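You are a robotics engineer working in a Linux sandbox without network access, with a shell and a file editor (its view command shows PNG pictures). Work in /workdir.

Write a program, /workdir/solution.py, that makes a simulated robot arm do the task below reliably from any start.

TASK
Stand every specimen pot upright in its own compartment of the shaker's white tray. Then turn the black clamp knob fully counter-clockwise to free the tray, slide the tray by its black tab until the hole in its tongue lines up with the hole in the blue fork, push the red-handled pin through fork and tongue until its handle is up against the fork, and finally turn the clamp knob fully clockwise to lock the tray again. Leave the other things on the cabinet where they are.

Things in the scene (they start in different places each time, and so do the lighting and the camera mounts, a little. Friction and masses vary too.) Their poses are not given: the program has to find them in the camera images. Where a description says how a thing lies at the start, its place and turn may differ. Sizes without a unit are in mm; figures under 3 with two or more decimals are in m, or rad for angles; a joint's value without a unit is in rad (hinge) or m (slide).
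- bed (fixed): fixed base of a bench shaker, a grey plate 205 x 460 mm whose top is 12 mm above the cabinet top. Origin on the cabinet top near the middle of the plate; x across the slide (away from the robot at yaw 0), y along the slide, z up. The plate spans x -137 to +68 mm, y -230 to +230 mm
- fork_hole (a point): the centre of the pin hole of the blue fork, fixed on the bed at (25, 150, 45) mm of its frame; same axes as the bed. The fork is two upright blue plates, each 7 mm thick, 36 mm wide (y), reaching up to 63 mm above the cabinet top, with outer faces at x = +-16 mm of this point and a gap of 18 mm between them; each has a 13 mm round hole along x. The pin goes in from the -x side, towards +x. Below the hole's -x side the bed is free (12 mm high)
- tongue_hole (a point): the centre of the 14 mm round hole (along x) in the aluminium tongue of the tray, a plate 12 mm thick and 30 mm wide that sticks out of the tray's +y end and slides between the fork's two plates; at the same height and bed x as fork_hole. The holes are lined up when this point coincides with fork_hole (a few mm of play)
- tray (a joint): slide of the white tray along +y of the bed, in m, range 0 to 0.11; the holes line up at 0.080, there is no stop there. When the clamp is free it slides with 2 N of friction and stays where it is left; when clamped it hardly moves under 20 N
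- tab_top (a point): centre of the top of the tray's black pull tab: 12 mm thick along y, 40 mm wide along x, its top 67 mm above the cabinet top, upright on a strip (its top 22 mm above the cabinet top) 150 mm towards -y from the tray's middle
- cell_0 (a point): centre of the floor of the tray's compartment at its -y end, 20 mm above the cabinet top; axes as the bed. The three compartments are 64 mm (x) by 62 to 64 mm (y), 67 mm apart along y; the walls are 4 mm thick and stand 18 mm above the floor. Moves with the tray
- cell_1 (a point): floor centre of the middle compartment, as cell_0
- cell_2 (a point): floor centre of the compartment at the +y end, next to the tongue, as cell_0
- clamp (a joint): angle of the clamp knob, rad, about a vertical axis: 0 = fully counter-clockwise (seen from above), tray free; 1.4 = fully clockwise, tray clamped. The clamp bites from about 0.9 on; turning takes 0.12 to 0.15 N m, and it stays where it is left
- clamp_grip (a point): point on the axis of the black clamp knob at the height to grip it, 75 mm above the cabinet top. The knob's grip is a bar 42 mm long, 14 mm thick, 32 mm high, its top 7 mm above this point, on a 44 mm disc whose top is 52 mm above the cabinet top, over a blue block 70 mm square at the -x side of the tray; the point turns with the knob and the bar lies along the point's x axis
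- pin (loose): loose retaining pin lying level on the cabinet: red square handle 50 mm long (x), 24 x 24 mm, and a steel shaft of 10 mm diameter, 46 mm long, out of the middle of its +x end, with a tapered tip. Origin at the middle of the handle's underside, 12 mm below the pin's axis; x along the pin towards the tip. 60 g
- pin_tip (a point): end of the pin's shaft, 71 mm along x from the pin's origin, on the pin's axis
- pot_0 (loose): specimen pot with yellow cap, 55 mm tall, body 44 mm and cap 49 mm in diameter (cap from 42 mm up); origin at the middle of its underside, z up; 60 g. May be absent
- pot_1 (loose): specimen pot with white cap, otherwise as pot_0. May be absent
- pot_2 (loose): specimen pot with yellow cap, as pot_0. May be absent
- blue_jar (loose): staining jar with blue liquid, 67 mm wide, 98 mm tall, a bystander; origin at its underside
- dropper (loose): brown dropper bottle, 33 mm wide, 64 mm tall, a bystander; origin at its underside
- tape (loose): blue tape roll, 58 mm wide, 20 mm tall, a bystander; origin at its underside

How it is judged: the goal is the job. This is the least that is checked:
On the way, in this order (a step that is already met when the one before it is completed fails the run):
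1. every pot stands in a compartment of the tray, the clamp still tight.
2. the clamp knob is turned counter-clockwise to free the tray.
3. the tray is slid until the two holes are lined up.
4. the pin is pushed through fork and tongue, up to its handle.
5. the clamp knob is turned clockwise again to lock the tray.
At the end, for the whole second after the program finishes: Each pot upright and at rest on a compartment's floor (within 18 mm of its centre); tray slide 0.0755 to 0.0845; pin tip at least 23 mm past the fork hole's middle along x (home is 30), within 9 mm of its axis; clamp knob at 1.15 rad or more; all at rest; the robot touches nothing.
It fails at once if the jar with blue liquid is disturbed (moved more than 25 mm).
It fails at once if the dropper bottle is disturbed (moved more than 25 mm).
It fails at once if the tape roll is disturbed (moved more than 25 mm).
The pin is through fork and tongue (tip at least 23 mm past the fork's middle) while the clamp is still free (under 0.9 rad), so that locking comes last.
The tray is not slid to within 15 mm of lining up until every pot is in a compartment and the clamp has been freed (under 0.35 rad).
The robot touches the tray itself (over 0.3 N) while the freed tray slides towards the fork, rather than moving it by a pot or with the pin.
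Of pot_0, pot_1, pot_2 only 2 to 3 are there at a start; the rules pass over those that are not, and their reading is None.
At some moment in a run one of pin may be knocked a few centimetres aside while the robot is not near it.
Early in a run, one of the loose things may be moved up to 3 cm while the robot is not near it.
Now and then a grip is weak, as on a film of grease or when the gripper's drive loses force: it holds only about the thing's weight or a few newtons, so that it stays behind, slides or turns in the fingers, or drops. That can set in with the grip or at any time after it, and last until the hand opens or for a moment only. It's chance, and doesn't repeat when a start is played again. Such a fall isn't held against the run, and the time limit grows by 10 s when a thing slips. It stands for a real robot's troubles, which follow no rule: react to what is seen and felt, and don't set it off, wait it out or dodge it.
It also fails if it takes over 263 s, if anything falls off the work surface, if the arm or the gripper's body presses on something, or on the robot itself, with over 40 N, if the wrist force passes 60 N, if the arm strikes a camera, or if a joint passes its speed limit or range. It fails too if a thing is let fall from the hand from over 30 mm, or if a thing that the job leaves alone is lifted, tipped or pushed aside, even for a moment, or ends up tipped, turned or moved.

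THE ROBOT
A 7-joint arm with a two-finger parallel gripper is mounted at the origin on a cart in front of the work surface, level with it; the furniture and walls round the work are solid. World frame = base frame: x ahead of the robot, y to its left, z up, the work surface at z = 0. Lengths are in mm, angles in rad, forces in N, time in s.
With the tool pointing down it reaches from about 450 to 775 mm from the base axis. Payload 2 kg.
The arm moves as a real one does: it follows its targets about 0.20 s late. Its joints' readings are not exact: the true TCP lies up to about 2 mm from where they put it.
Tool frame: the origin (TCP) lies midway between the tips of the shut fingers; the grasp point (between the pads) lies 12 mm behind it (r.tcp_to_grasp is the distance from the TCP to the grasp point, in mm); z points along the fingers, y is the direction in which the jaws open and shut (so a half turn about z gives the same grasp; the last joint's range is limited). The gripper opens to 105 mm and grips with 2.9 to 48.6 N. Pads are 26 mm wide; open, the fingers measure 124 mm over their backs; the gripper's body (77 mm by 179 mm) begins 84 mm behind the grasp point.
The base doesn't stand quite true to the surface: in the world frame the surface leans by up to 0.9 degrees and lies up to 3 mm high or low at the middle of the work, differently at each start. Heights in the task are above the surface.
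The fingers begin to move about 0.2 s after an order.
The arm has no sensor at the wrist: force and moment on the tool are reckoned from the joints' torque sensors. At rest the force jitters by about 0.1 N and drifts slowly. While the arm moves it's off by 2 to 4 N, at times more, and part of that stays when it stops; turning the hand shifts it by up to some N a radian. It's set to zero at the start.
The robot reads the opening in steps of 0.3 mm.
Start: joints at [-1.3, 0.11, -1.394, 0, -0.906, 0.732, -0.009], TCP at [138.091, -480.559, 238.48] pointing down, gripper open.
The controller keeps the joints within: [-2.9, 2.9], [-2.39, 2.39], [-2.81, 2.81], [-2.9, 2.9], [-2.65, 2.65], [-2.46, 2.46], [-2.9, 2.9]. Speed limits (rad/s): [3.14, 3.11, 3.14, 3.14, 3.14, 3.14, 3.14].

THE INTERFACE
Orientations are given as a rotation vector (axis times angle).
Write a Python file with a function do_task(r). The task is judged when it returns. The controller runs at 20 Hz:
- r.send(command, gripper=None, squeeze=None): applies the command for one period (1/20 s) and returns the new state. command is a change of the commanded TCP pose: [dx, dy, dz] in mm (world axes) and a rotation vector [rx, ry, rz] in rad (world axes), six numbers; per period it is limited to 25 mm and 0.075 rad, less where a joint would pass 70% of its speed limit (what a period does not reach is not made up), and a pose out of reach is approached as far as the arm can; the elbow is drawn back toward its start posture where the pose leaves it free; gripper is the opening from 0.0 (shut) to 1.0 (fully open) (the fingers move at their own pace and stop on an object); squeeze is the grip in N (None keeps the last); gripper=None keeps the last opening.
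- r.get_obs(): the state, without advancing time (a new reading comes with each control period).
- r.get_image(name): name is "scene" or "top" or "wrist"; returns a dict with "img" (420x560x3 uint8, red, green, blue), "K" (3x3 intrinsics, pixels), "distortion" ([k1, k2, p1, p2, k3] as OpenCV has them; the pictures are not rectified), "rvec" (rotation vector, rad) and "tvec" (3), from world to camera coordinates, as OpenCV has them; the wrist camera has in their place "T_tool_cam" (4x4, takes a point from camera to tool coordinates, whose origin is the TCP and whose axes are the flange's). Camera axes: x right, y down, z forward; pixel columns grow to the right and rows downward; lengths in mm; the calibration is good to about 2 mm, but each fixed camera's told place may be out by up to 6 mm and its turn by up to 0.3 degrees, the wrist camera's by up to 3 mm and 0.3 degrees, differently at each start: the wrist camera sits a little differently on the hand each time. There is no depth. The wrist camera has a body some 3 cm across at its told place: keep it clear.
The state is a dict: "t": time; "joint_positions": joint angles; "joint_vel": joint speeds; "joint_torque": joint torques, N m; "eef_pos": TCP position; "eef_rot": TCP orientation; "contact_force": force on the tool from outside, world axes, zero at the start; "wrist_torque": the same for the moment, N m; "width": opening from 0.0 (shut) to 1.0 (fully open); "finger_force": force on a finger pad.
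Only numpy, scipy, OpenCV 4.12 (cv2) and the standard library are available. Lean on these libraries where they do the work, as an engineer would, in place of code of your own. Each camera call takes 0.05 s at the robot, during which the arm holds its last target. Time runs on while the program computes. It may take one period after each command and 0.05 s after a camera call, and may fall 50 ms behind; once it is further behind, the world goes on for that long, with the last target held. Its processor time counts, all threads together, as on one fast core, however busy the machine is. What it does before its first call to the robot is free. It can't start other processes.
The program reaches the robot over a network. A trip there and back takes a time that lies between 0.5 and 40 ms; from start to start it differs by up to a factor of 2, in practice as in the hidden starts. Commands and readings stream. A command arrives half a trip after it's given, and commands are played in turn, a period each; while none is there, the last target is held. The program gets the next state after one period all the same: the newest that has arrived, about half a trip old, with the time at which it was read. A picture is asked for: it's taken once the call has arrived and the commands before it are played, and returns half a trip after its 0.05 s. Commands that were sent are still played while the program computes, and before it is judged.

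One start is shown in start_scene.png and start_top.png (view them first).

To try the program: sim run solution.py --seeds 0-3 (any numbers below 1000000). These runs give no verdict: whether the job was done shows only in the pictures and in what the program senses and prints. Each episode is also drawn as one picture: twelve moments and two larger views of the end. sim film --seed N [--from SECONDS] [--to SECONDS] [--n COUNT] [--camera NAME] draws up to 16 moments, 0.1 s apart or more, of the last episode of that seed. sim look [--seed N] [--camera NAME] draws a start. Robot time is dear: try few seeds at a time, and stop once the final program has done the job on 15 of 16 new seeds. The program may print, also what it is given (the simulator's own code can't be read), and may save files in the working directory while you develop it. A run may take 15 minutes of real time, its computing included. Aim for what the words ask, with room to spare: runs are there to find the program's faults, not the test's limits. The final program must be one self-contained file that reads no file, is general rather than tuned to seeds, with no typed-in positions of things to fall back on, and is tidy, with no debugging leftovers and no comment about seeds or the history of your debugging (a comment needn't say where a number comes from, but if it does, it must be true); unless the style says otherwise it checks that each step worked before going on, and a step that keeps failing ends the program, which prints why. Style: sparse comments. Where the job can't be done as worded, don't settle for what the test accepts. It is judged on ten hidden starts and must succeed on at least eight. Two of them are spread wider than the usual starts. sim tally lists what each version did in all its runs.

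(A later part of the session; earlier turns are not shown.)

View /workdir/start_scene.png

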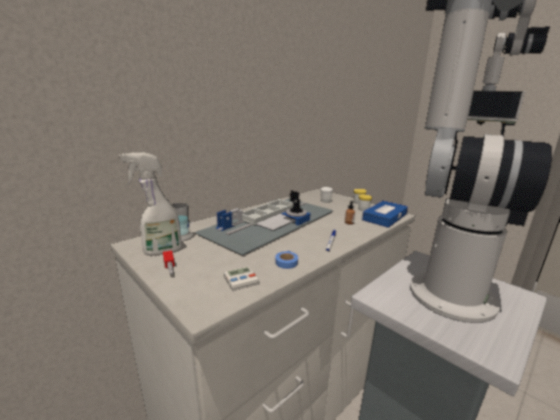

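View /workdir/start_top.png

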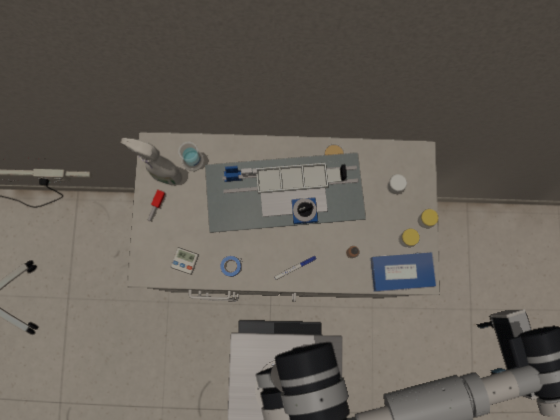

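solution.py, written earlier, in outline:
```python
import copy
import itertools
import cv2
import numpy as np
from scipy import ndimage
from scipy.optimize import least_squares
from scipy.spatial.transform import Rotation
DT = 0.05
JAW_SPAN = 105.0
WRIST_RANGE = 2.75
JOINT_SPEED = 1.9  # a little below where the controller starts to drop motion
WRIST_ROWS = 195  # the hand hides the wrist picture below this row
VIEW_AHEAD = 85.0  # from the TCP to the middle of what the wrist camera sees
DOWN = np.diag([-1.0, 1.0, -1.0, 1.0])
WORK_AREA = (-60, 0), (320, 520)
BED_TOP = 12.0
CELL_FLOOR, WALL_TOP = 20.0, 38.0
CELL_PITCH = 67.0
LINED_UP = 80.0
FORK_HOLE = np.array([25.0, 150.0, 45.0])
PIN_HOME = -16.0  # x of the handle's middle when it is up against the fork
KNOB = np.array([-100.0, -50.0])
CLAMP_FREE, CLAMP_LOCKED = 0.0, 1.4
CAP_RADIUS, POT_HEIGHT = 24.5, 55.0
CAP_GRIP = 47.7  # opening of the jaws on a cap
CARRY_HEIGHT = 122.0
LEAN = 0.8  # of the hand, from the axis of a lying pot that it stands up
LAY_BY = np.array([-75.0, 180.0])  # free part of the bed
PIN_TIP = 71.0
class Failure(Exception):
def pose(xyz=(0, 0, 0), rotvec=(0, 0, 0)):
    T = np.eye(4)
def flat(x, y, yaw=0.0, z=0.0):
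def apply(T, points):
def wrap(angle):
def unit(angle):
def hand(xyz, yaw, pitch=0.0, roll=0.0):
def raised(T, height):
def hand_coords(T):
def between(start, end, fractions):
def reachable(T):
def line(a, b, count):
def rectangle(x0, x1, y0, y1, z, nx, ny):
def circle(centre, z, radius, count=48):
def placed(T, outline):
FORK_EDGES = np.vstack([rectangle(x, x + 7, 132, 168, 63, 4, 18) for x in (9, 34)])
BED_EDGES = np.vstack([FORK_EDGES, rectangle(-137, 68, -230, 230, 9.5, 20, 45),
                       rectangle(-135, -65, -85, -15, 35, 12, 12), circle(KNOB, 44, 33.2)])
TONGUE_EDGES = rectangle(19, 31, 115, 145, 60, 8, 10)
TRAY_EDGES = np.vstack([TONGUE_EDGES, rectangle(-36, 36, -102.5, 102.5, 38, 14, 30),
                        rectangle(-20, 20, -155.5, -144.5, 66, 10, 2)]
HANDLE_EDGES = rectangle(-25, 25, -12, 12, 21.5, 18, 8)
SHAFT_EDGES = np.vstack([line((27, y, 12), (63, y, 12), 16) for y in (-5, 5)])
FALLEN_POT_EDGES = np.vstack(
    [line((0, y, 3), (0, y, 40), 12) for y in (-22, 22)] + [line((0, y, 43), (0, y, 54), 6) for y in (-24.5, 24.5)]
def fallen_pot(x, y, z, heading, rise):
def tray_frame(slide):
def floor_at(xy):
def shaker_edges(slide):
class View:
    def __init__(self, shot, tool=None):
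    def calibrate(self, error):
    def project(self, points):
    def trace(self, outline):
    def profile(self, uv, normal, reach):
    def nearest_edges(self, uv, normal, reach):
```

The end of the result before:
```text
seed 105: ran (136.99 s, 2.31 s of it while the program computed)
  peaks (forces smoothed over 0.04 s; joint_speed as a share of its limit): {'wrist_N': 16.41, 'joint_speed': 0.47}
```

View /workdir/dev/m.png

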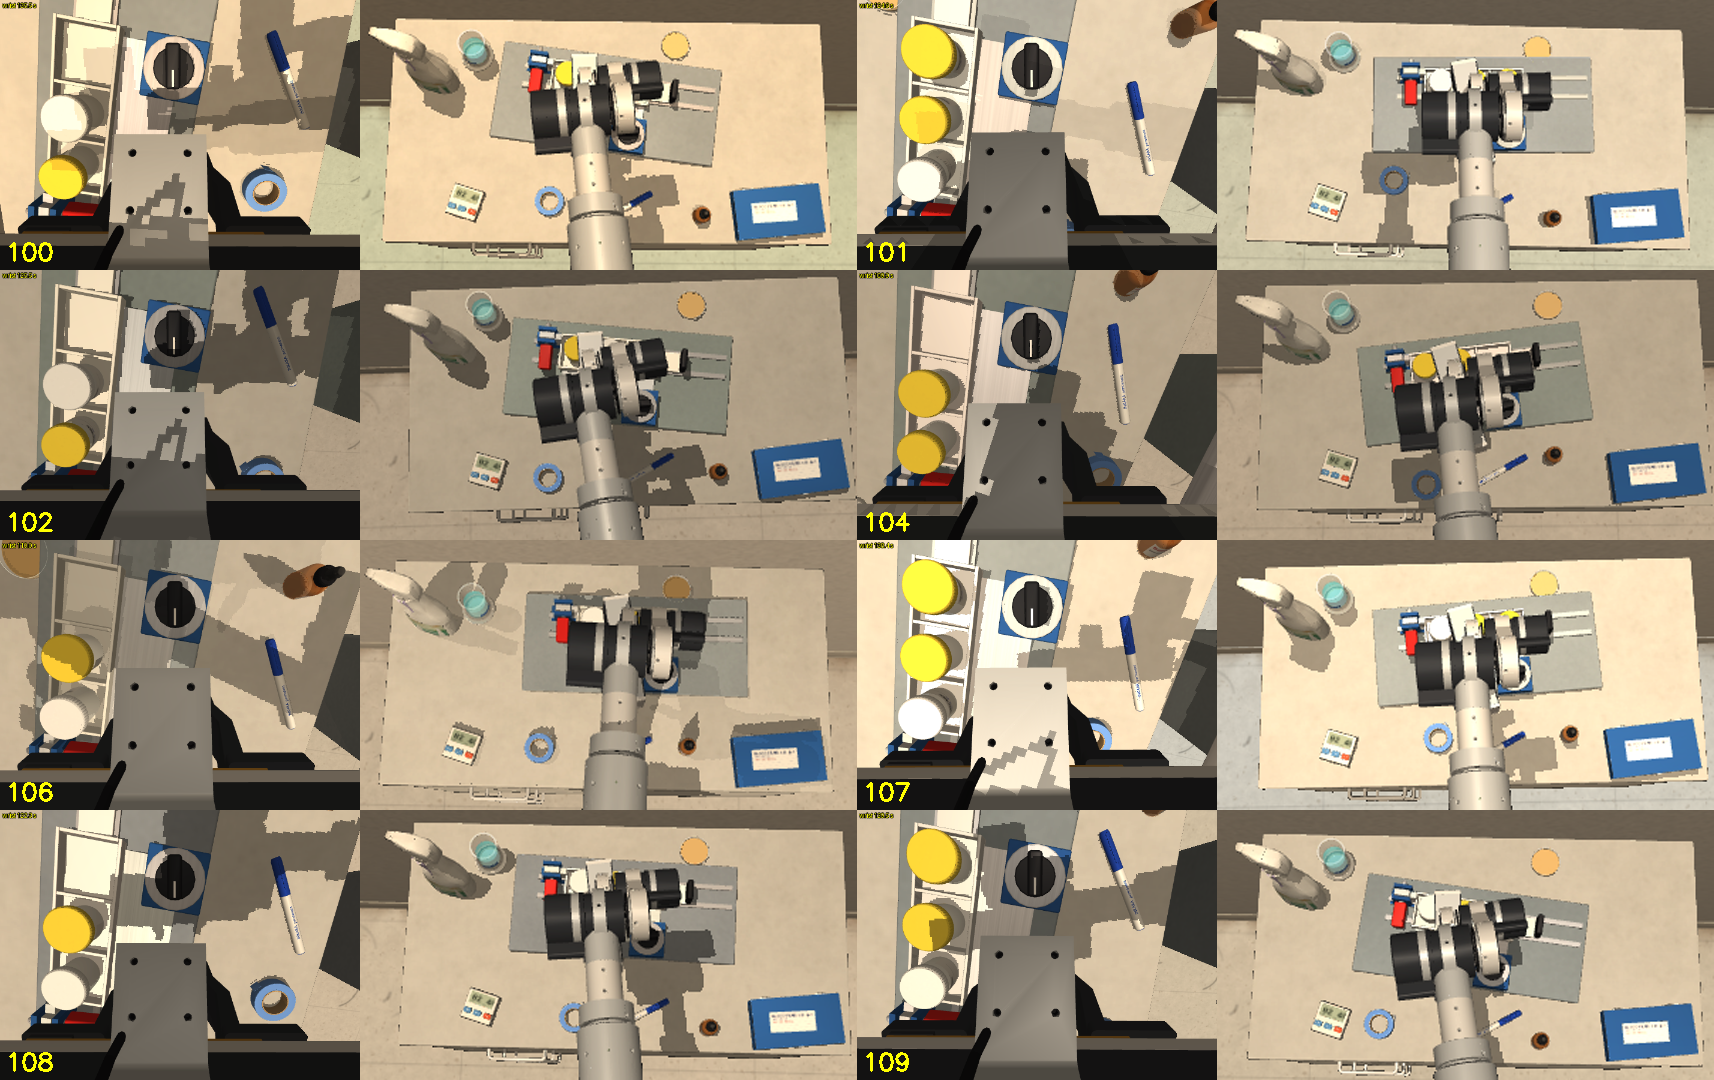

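```bash
cd /workdir && grep -n "#" solution.py; grep -n "print(" solution.py; awk 'length>120' solution.py; grep -n -i "dev\b\|seed\|open(" solution.py; python3 -c "import solution" && rm -rf __pycache__; python3 - <<'E'
import pickle
rec,log=pickle.load(open('/workdir/dev/logs/98367.pk','rb')); print(log[-1]['t'],log[-1]['eef_pos'])
E
sed -n '/def survey/,/# Pots/p' solution.py
```

```bash
cd /workdir && python3 - <<'E'
import cv2,glob,os
f=max(glob.glob('/workdir/pics/film_*_105.png'),key=os.path.getmtime); im=cv2.imread(f); cv2.imwrite('/workdir/dev/m.png',im[450:])
E
```

View /workdir/dev/m.png

```text
17:JOINT_SPEED = 1.9  # a little below where the controller starts to drop motion
18:WRIST_ROWS = 195  # the hand hides the wrist picture below this row
19:VIEW_AHEAD = 85.0  # from the TCP to the middle of what the wrist camera sees
28:PIN_HOME = -16.0  # x of the handle's middle when it is up against the fork
32:CAP_GRIP = 47.7  # opening of the jaws on a cap
34:LEAN = 0.8  # of the hand, from the axis of a lying pot that it stands up
35:LAY_BY = np.array([-75.0, 180.0])  # free part of the bed
43:# Geometry
100:# Outlines: rows of a point on an edge and the edge's direction
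154:# Vision
532:# Motion
747:# The job
856:        # What the views disagree by turns with the hand: that is the mount's shift.
887:    # Pots
1067:    # Clamp and tray
1127:    # Pin
1275:                if pin[0, 3] > PIN_HOME - 3.5:  # a pin at home sags, which tips its top face back
732:        print(f"The grip failed at {self.obs['t']:.0f} s.")
1002:            print(f"A pot was lost on the way at {arm.obs['t']:.0f} s.")
1201:            print(f"The pin was lost on the way at {arm.obs['t']:.0f} s.")
1296:        print(f"Stopped: {failure}.")
1298:        print("Done: pots loaded, tray pinned and clamp locked.")
135.525 [463.6610744  -10.64671613 119.76415417]
    def survey(self):
        """Find the bed's pose and the wrist camera's errors from views at three yaws and a touch."""
        arm = self.arm
        edges = shaker_edges(self.slide)
        views = [self.look((-30, -110), 150, -1.5)]
        guess = self.bed @ flat(*best_shift(views[0], self.bed, edges[::3], 16.5))
        first = fit(views, lambda p: placed(guess @ flat(*p[:3]), shaker_edges(p[3])),
                    (0, 0, 0, self.slide), (3, 3, 0.02, 3), (5, 3, 2))
        arm.frame = guess = guess @ flat(*first[:3])
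        views += [self.look((-10, 100), 130, -1.5), self.look((-10, 110), 110, 0)]

        arm.jaws(0, 10, wait=False)
        self.travel(hand((-70, 175, BED_TOP + 14), 0))
        arm.settle(2)
        touch = arm.feel(hand((-70, 175, BED_TOP - 12), 0), 10, 4)
        if touch is None:
            raise Failure("the fingers did not meet the shaker's bed")
        touch = apply(guess, touch)
        arm.move(hand((-70, 175, 115), 0))
        arm.jaws(75, wait=False)
        views += [self.look((-10, 125), 130, 1.5), self.look((-60, -50), 120, 1.5)]

        # What the views disagree by turns with the hand: that is the mount's shift.
        edges = shaker_edges(first[3])
        shifts = [best_shift(view, guess, edges[::3], 13.5) for view in views]
        model = np.vstack([np.hstack([np.eye(2), -(guess[:3, :3].T @ view.cam[:3, :3])[:2, :2]]) for view in views])
        x, y, right, down = least_squares(lambda q: model @ q - np.ravel(shifts), np.zeros(4), loss="soft_l1").x

        def bed_at(p):
            return guess @ pose(p[:3], p[3:6])

        def outline(p):
            for view in views:
                view.calibrate(p[7:])
            return placed(bed_at(p), shaker_edges(p[6]))

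        def touch_error(p):
            return [(apply(np.linalg.inv(bed_at(p)), touch)[2] - BED_TOP + 0.2) / 0.05]

        prior = np.r_[x, y, np.zeros(4), first[3], np.zeros(8)]
        spread = (4, 4, 4, 0.008, 0.008, 0.02, 3, 1.5, 1.5, 1.5, 0.002, 0.002, 0.002, 0.001, 0.001)
        p = prior.copy()
        p[7:9] = right, down
        for _ in range(3):
            p = fit(views, outline, p, spread, (8, 8, 6, 6, 4, 4, 3, 2, 1.5), touch_error, prior)
            edges = outline(p)
            share = [view.support(edges) for view in views]
            if min(share) > 0.75:
                break
        if min(share) < 0.4:
            raise Failure("the wrist pictures of the shaker do not agree")
        arm.frame, self.slide, arm.camera_error = bed_at(p), p[6], p[7:]

    # Pots
```

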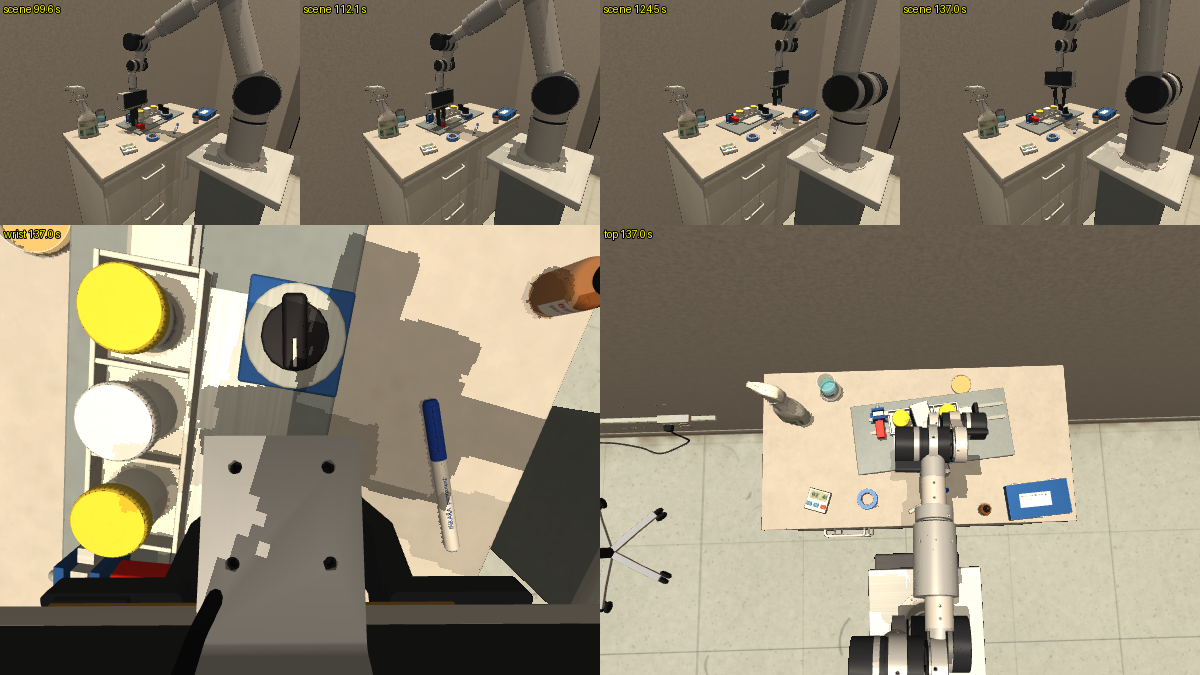

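```bash
cd /workdir && md5sum solution.py; sim run solution.py --seeds 200-205
```

```text
1eae5f3196e9d1c2f62abdb080dbadca  solution.py
seed 200: ran (139.53 s, 2.38 s of it while the program computed)
  peaks (forces smoothed over 0.04 s; joint_speed as a share of its limit): {'wrist_N': 16.38, 'joint_speed': 0.47}
  printed:
    Done: pots loaded, tray pinned and clamp locked.
seed 201: ran (121.88 s, 3.17 s of it while the program computed)
  peaks (forces smoothed over 0.04 s; joint_speed as a share of its limit): {'wrist_N': 18.11, 'joint_speed': 0.47}
  printed:
    The grip failed at 26 s.
    Done: pots loaded, tray pinned and clamp locked.
seed 202: ran (137.01 s, 2.28 s of it while the program computed)
  peaks (forces smoothed over 0.04 s; joint_speed as a share of its limit): {'wrist_N': 17.07, 'joint_speed': 0.57}
  printed:
    Done: pots loaded, tray pinned and clamp locked.
seed 203: ran (121.95 s, 2.48 s of it while the program computed)
  peaks (forces smoothed over 0.04 s; joint_speed as a share of its limit): {'wrist_N': 15.46, 'joint_speed': 0.47}
  printed:
    Done: pots loaded, tray pinned and clamp locked.
seed 204: ran (134.59 s, 2.08 s of it while the program computed)
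  peaks (forces smoothed over 0.04 s; joint_speed as a share of its limit): {'wrist_N': 16.91, 'joint_speed': 0.47}
  printed:
    Done: pots loaded, tray pinned and clamp locked.
seed 205: ran (141.28 s, 2.33 s of it while the program computed)
  peaks (forces smoothed over 0.04 s; joint_speed as a share of its limit): {'wrist_N': 15.01, 'joint_speed': 0.52}
  printed:
    Done: pots loaded, tray pinned and clamp locked.
seed 200 drawn, picture: /workdir/pics/film_97_200.png
seed 201 drawn, picture: /workdir/pics/film_97_201.png
seed 202 drawn, picture: /workdir/pics/film_97_202.png
seed 203 drawn, picture: /workdir/pics/film_97_203.png
seed 204 drawn, picture: /workdir/pics/film_97_204.png
seed 205 drawn, picture: /workdir/pics/film_97_205.png
6 run
```

```bash
cd /workdir && sim run solution.py --seeds 206-210
```

```text
seed 206: ran (127.09 s, 2.77 s of it while the program computed)
  peaks (forces smoothed over 0.04 s; joint_speed as a share of its limit): {'wrist_N': 16.18, 'joint_speed': 0.56}
  printed:
    Done: pots loaded, tray pinned and clamp locked.
seed 207: ran (139.38 s, 2.22 s of it while the program computed)
  peaks (forces smoothed over 0.04 s; joint_speed as a share of its limit): {'wrist_N': 15.12, 'joint_speed': 0.47}
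  printed:
    Done: pots loaded, tray pinned and clamp locked.
seed 208: ran (111.68 s, 2.48 s of it while the program computed)
  peaks (forces smoothed over 0.04 s; joint_speed as a share of its limit): {'wrist_N': 15.37, 'joint_speed': 0.52}
  printed:
    Done: pots loaded, tray pinned and clamp locked.
seed 209: ran (124.5 s, 2.39 s of it while the program computed)
  peaks (forces smoothed over 0.04 s; joint_speed as a share of its limit): {'wrist_N': 16.07, 'joint_speed': 0.48}
  printed:
    Done: pots loaded, tray pinned and clamp locked.
seed 210: ran (115.51 s, 2.4 s of it while the program computed)
  peaks (forces smoothed over 0.04 s; joint_speed as a share of its limit): {'wrist_N': 14.92, 'joint_speed': 0.55}
  printed:
    Done: pots loaded, tray pinned and clamp locked.
seed 206 drawn, picture: /workdir/pics/film_102_206.png
seed 207 drawn, picture: /workdir/pics/film_102_207.png
seed 208 drawn, picture: /workdir/pics/film_102_208.png
seed 209 drawn, picture: /workdir/pics/film_102_209.png
seed 210 drawn, picture: /workdir/pics/film_102_210.png
5 run
```

```bash
cd /workdir && sim run solution.py --seeds 211-215
```

```text
seed 211: ran (125.52 s, 2.37 s of it while the program computed)
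  peaks (forces smoothed over 0.04 s; joint_speed as a share of its limit): {'wrist_N': 16.96, 'joint_speed': 0.47}
  printed:
    Done: pots loaded, tray pinned and clamp locked.
seed 212: ran (126.54 s, 2.55 s of it while the program computed)
  peaks (forces smoothed over 0.04 s; joint_speed as a share of its limit): {'wrist_N': 17.1, 'joint_speed': 0.54}
  printed:
    Done: pots loaded, tray pinned and clamp locked.
seed 213: ran (153.74 s, 2.74 s of it while the program computed)
  peaks (forces smoothed over 0.04 s; joint_speed as a share of its limit): {'wrist_N': 18.35, 'joint_speed': 0.65}
  printed:
    The pin was lost on the way at 89 s.
    Done: pots loaded, tray pinned and clamp locked.
seed 214: ran (121.14 s, 2.33 s of it while the program computed)
  peaks (forces smoothed over 0.04 s; joint_speed as a share of its limit): {'wrist_N': 17.82, 'joint_speed': 0.47}
  printed:
    Done: pots loaded, tray pinned and clamp locked.
seed 215: ran (122.8 s, 2.51 s of it while the program computed)
  peaks (forces smoothed over 0.04 s; joint_speed as a share of its limit): {'wrist_N': 20.51, 'joint_speed': 0.56}
  printed:
    Done: pots loaded, tray pinned and clamp locked.
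seed 211 drawn, picture: /workdir/pics/film_107_211.png
seed 212 drawn, picture: /workdir/pics/film_107_212.png
seed 213 drawn, picture: /workdir/pics/film_107_213.png
seed 214 drawn, picture: /workdir/pics/film_107_214.png
seed 215 drawn, picture: /workdir/pics/film_107_215.png
5 run
```

```bash
cd /workdir && sim film --seed 213 --from 81 --to 96 --n 16 --camera scene; sim tally | tail -30; md5sum solution.py; python3 - <<'E'
import cv2,numpy as np,glob
for k,seeds in enumerate((range(200,208),range(208,216))):
    ims=[]
    for s in seeds:
        im=cv2.imread(glob.glob(f'/workdir/pics/film_*_{s}.png')[0])
        z=lambda x,y: cv2.resize(im[y+75:y+175,x+55:x+230],(420,240),interpolation=cv2.INTER_CUBIC)
        t=np.hstack([z(0,0),z(900,450),cv2.resize(im[675:,:600],(320,240)),cv2.resize(im[810:1000,730:1080],(442,240),interpolation=cv2.INTER_CUBIC)])
        cv2.putText(t,str(s),(5,230),0,.8,(0,255,255),2); ims.append(t)
    cv2.imwrite(f'/workdir/dev/end{k}.png',np.vstack(ims))
E
```

View /workdir/dev/end0.png

View /workdir/dev/end1.png

```text
picture: /workdir/pics/part_3_213.png
versions 1-7: 57 runs
version 8, dev/drop.py: 2 runs, on seeds 6-7; peak wrist force 12 N, highest fall 68 mm, largest shift of a thing to be left alone 0 mm
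version 9, dev/run.py: 6 runs, on seeds 7-9,24-26; peak wrist force 17 N, highest fall 1 mm, largest shift of a thing to be left alone 0 mm
version 10, dev/drop.py: 1 runs, on seeds 3; peak wrist force 30 N, highest fall 32 mm, largest shift of a thing to be left alone 0 mm
version 11, dev/drop.py: 1 runs, on seeds 4; peak wrist force 12 N, highest fall 70 mm, largest shift of a thing to be left alone 0 mm
version 12, dev/drop.py: 1 runs, on seeds 5; peak wrist force 10 N, highest fall 30 mm, largest shift of a thing to be left alone 0 mm
version 13, dev/run.py: 3 runs, on seeds 9,24,26; peak wrist force 46 N, highest fall 1 mm, largest shift of a thing to be left alone 0 mm
version 14, dev/run.py: 1 runs, on seeds 26; peak wrist force 16 N, highest fall 0 mm, largest shift of a thing to be left alone 0 mm
version 15, dev/run.py: 6 runs, on seeds 40-45; peak wrist force 28 N, highest fall 10 mm, largest shift of a thing to be left alone 0 mm
version 16, dev/run.py: 2 runs, on seeds 42,105; peak wrist force 40 N, highest fall 1 mm, largest shift of a thing to be left alone 0 mm
version 17, solution.py: 10 runs, on seeds 100-109; peak wrist force 34 N, highest fall 773 mm, largest shift of a thing to be left alone 0 mm
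version 18, dev/run.py: 1 runs, on seeds 105; peak wrist force 16 N, highest fall 0 mm, largest shift of a thing to be left alone 0 mm
version 19, solution.py as it stands: 16 runs, on seeds 200-215; peak wrist force 20 N, highest fall 10 mm, largest shift of a thing to be left alone 0 mm
1eae5f3196e9d1c2f62abdb080dbadca  solution.py
```

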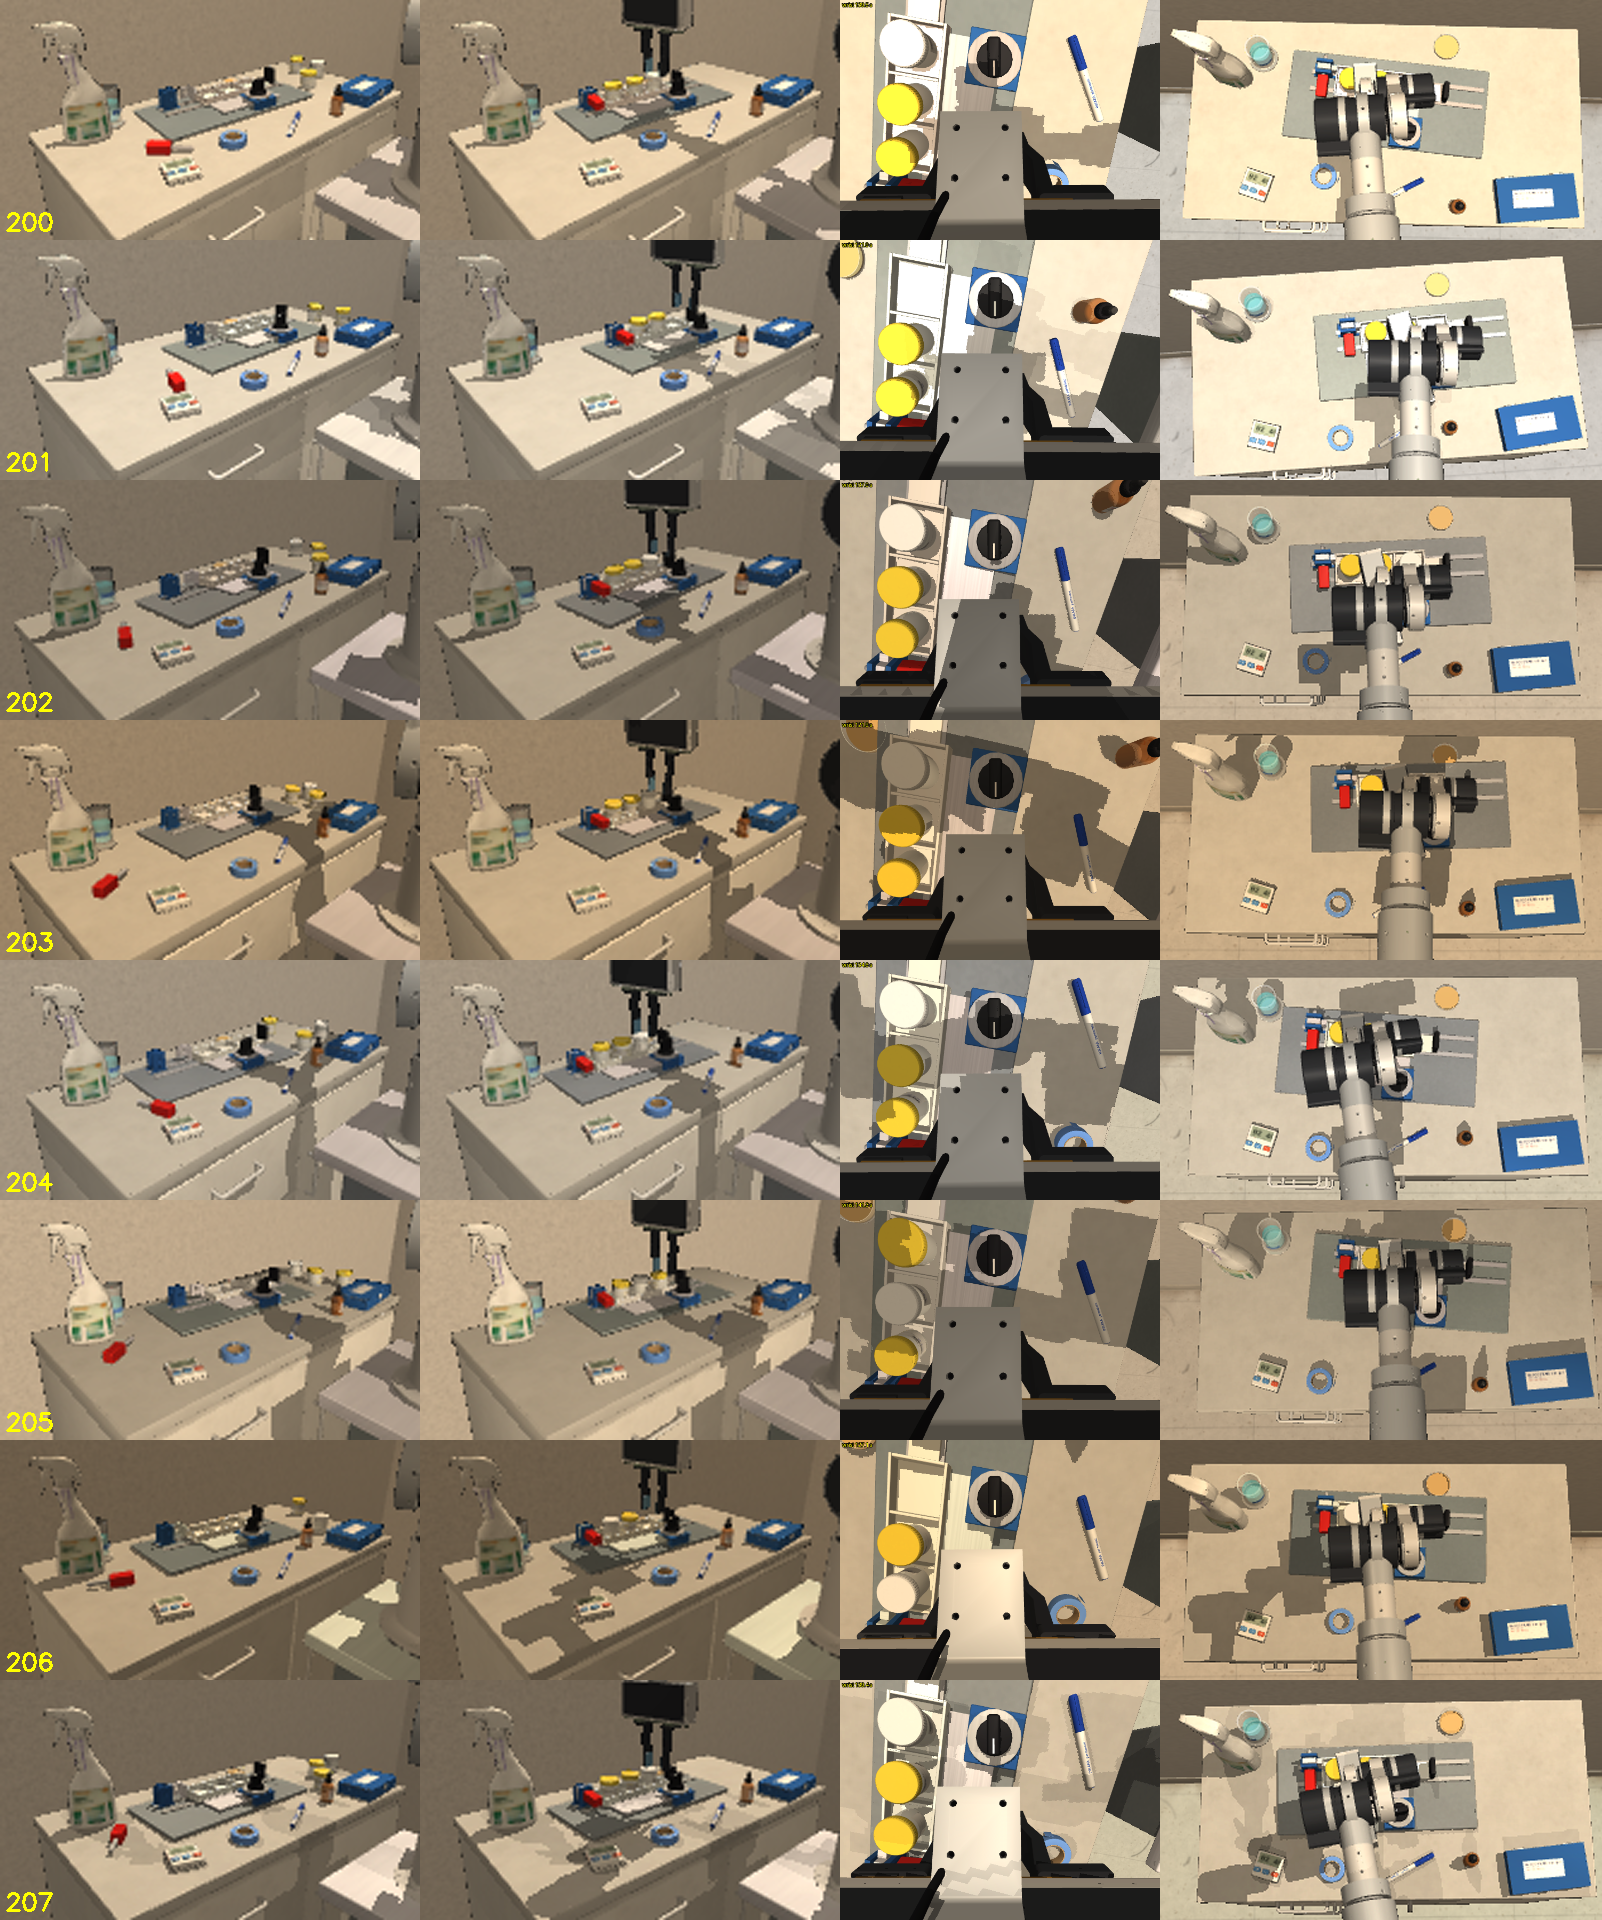

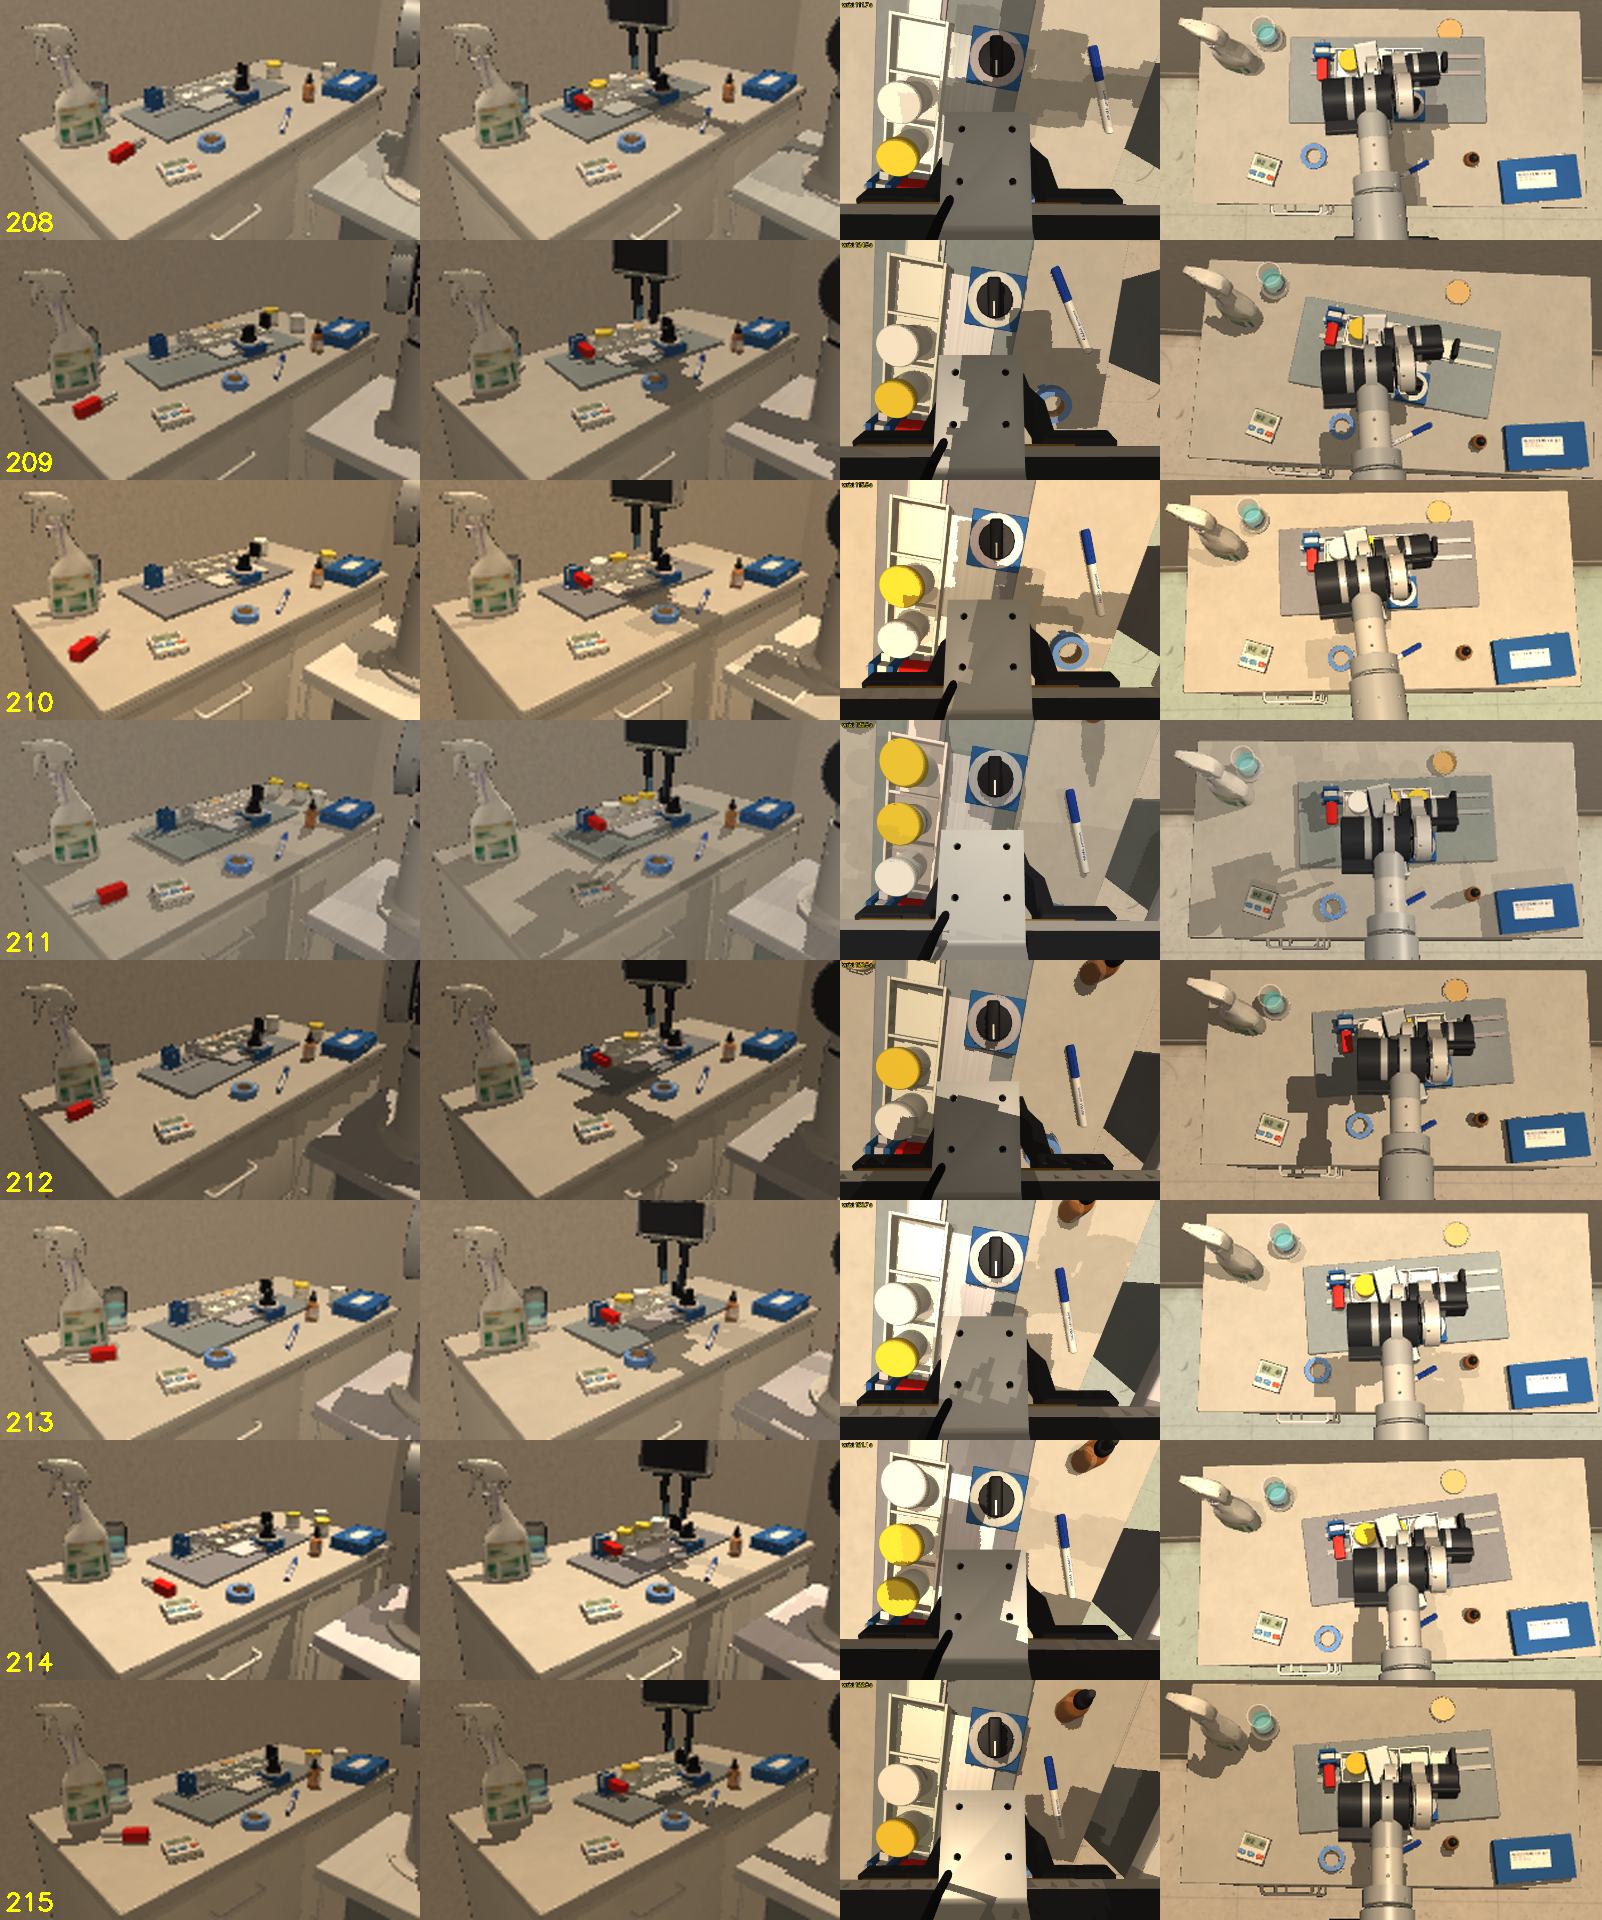

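View /workdir/pics/part_3_213.png

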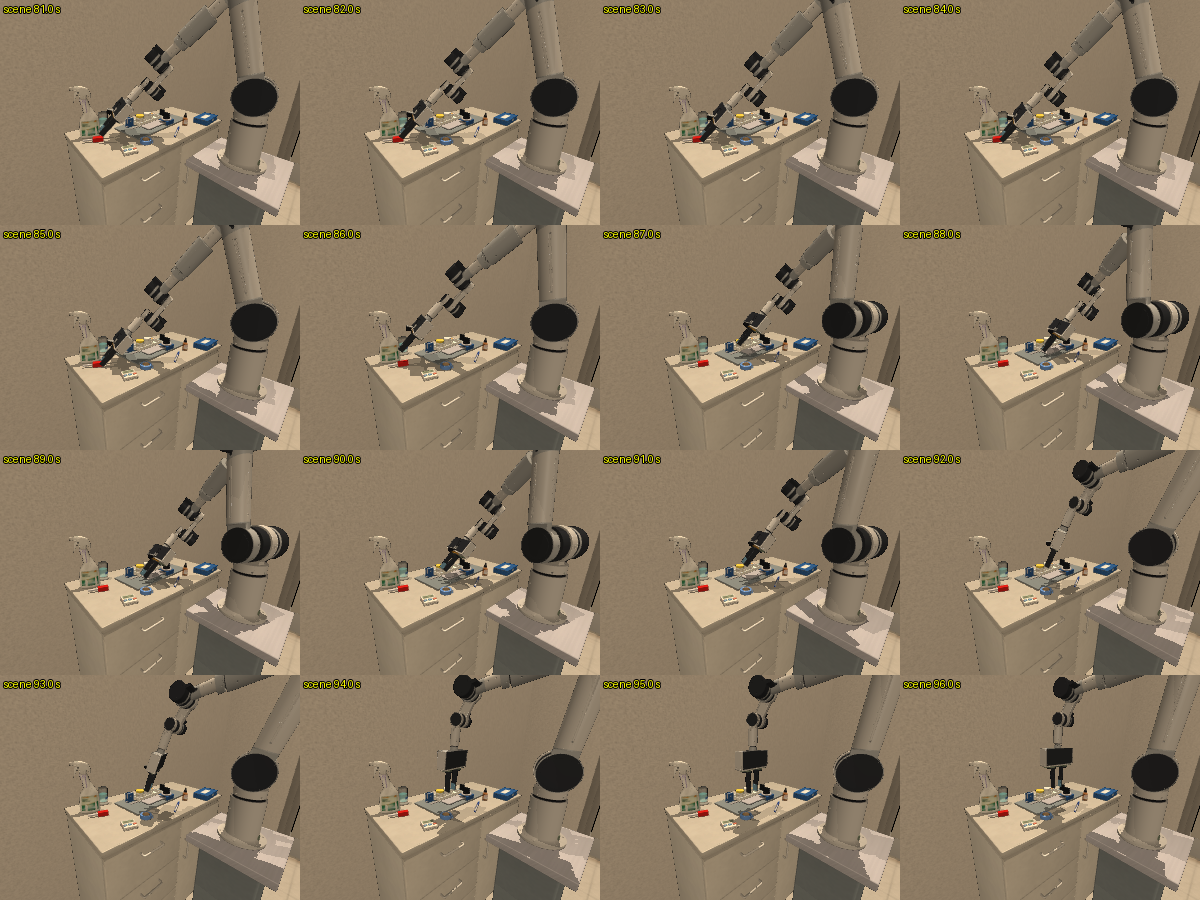

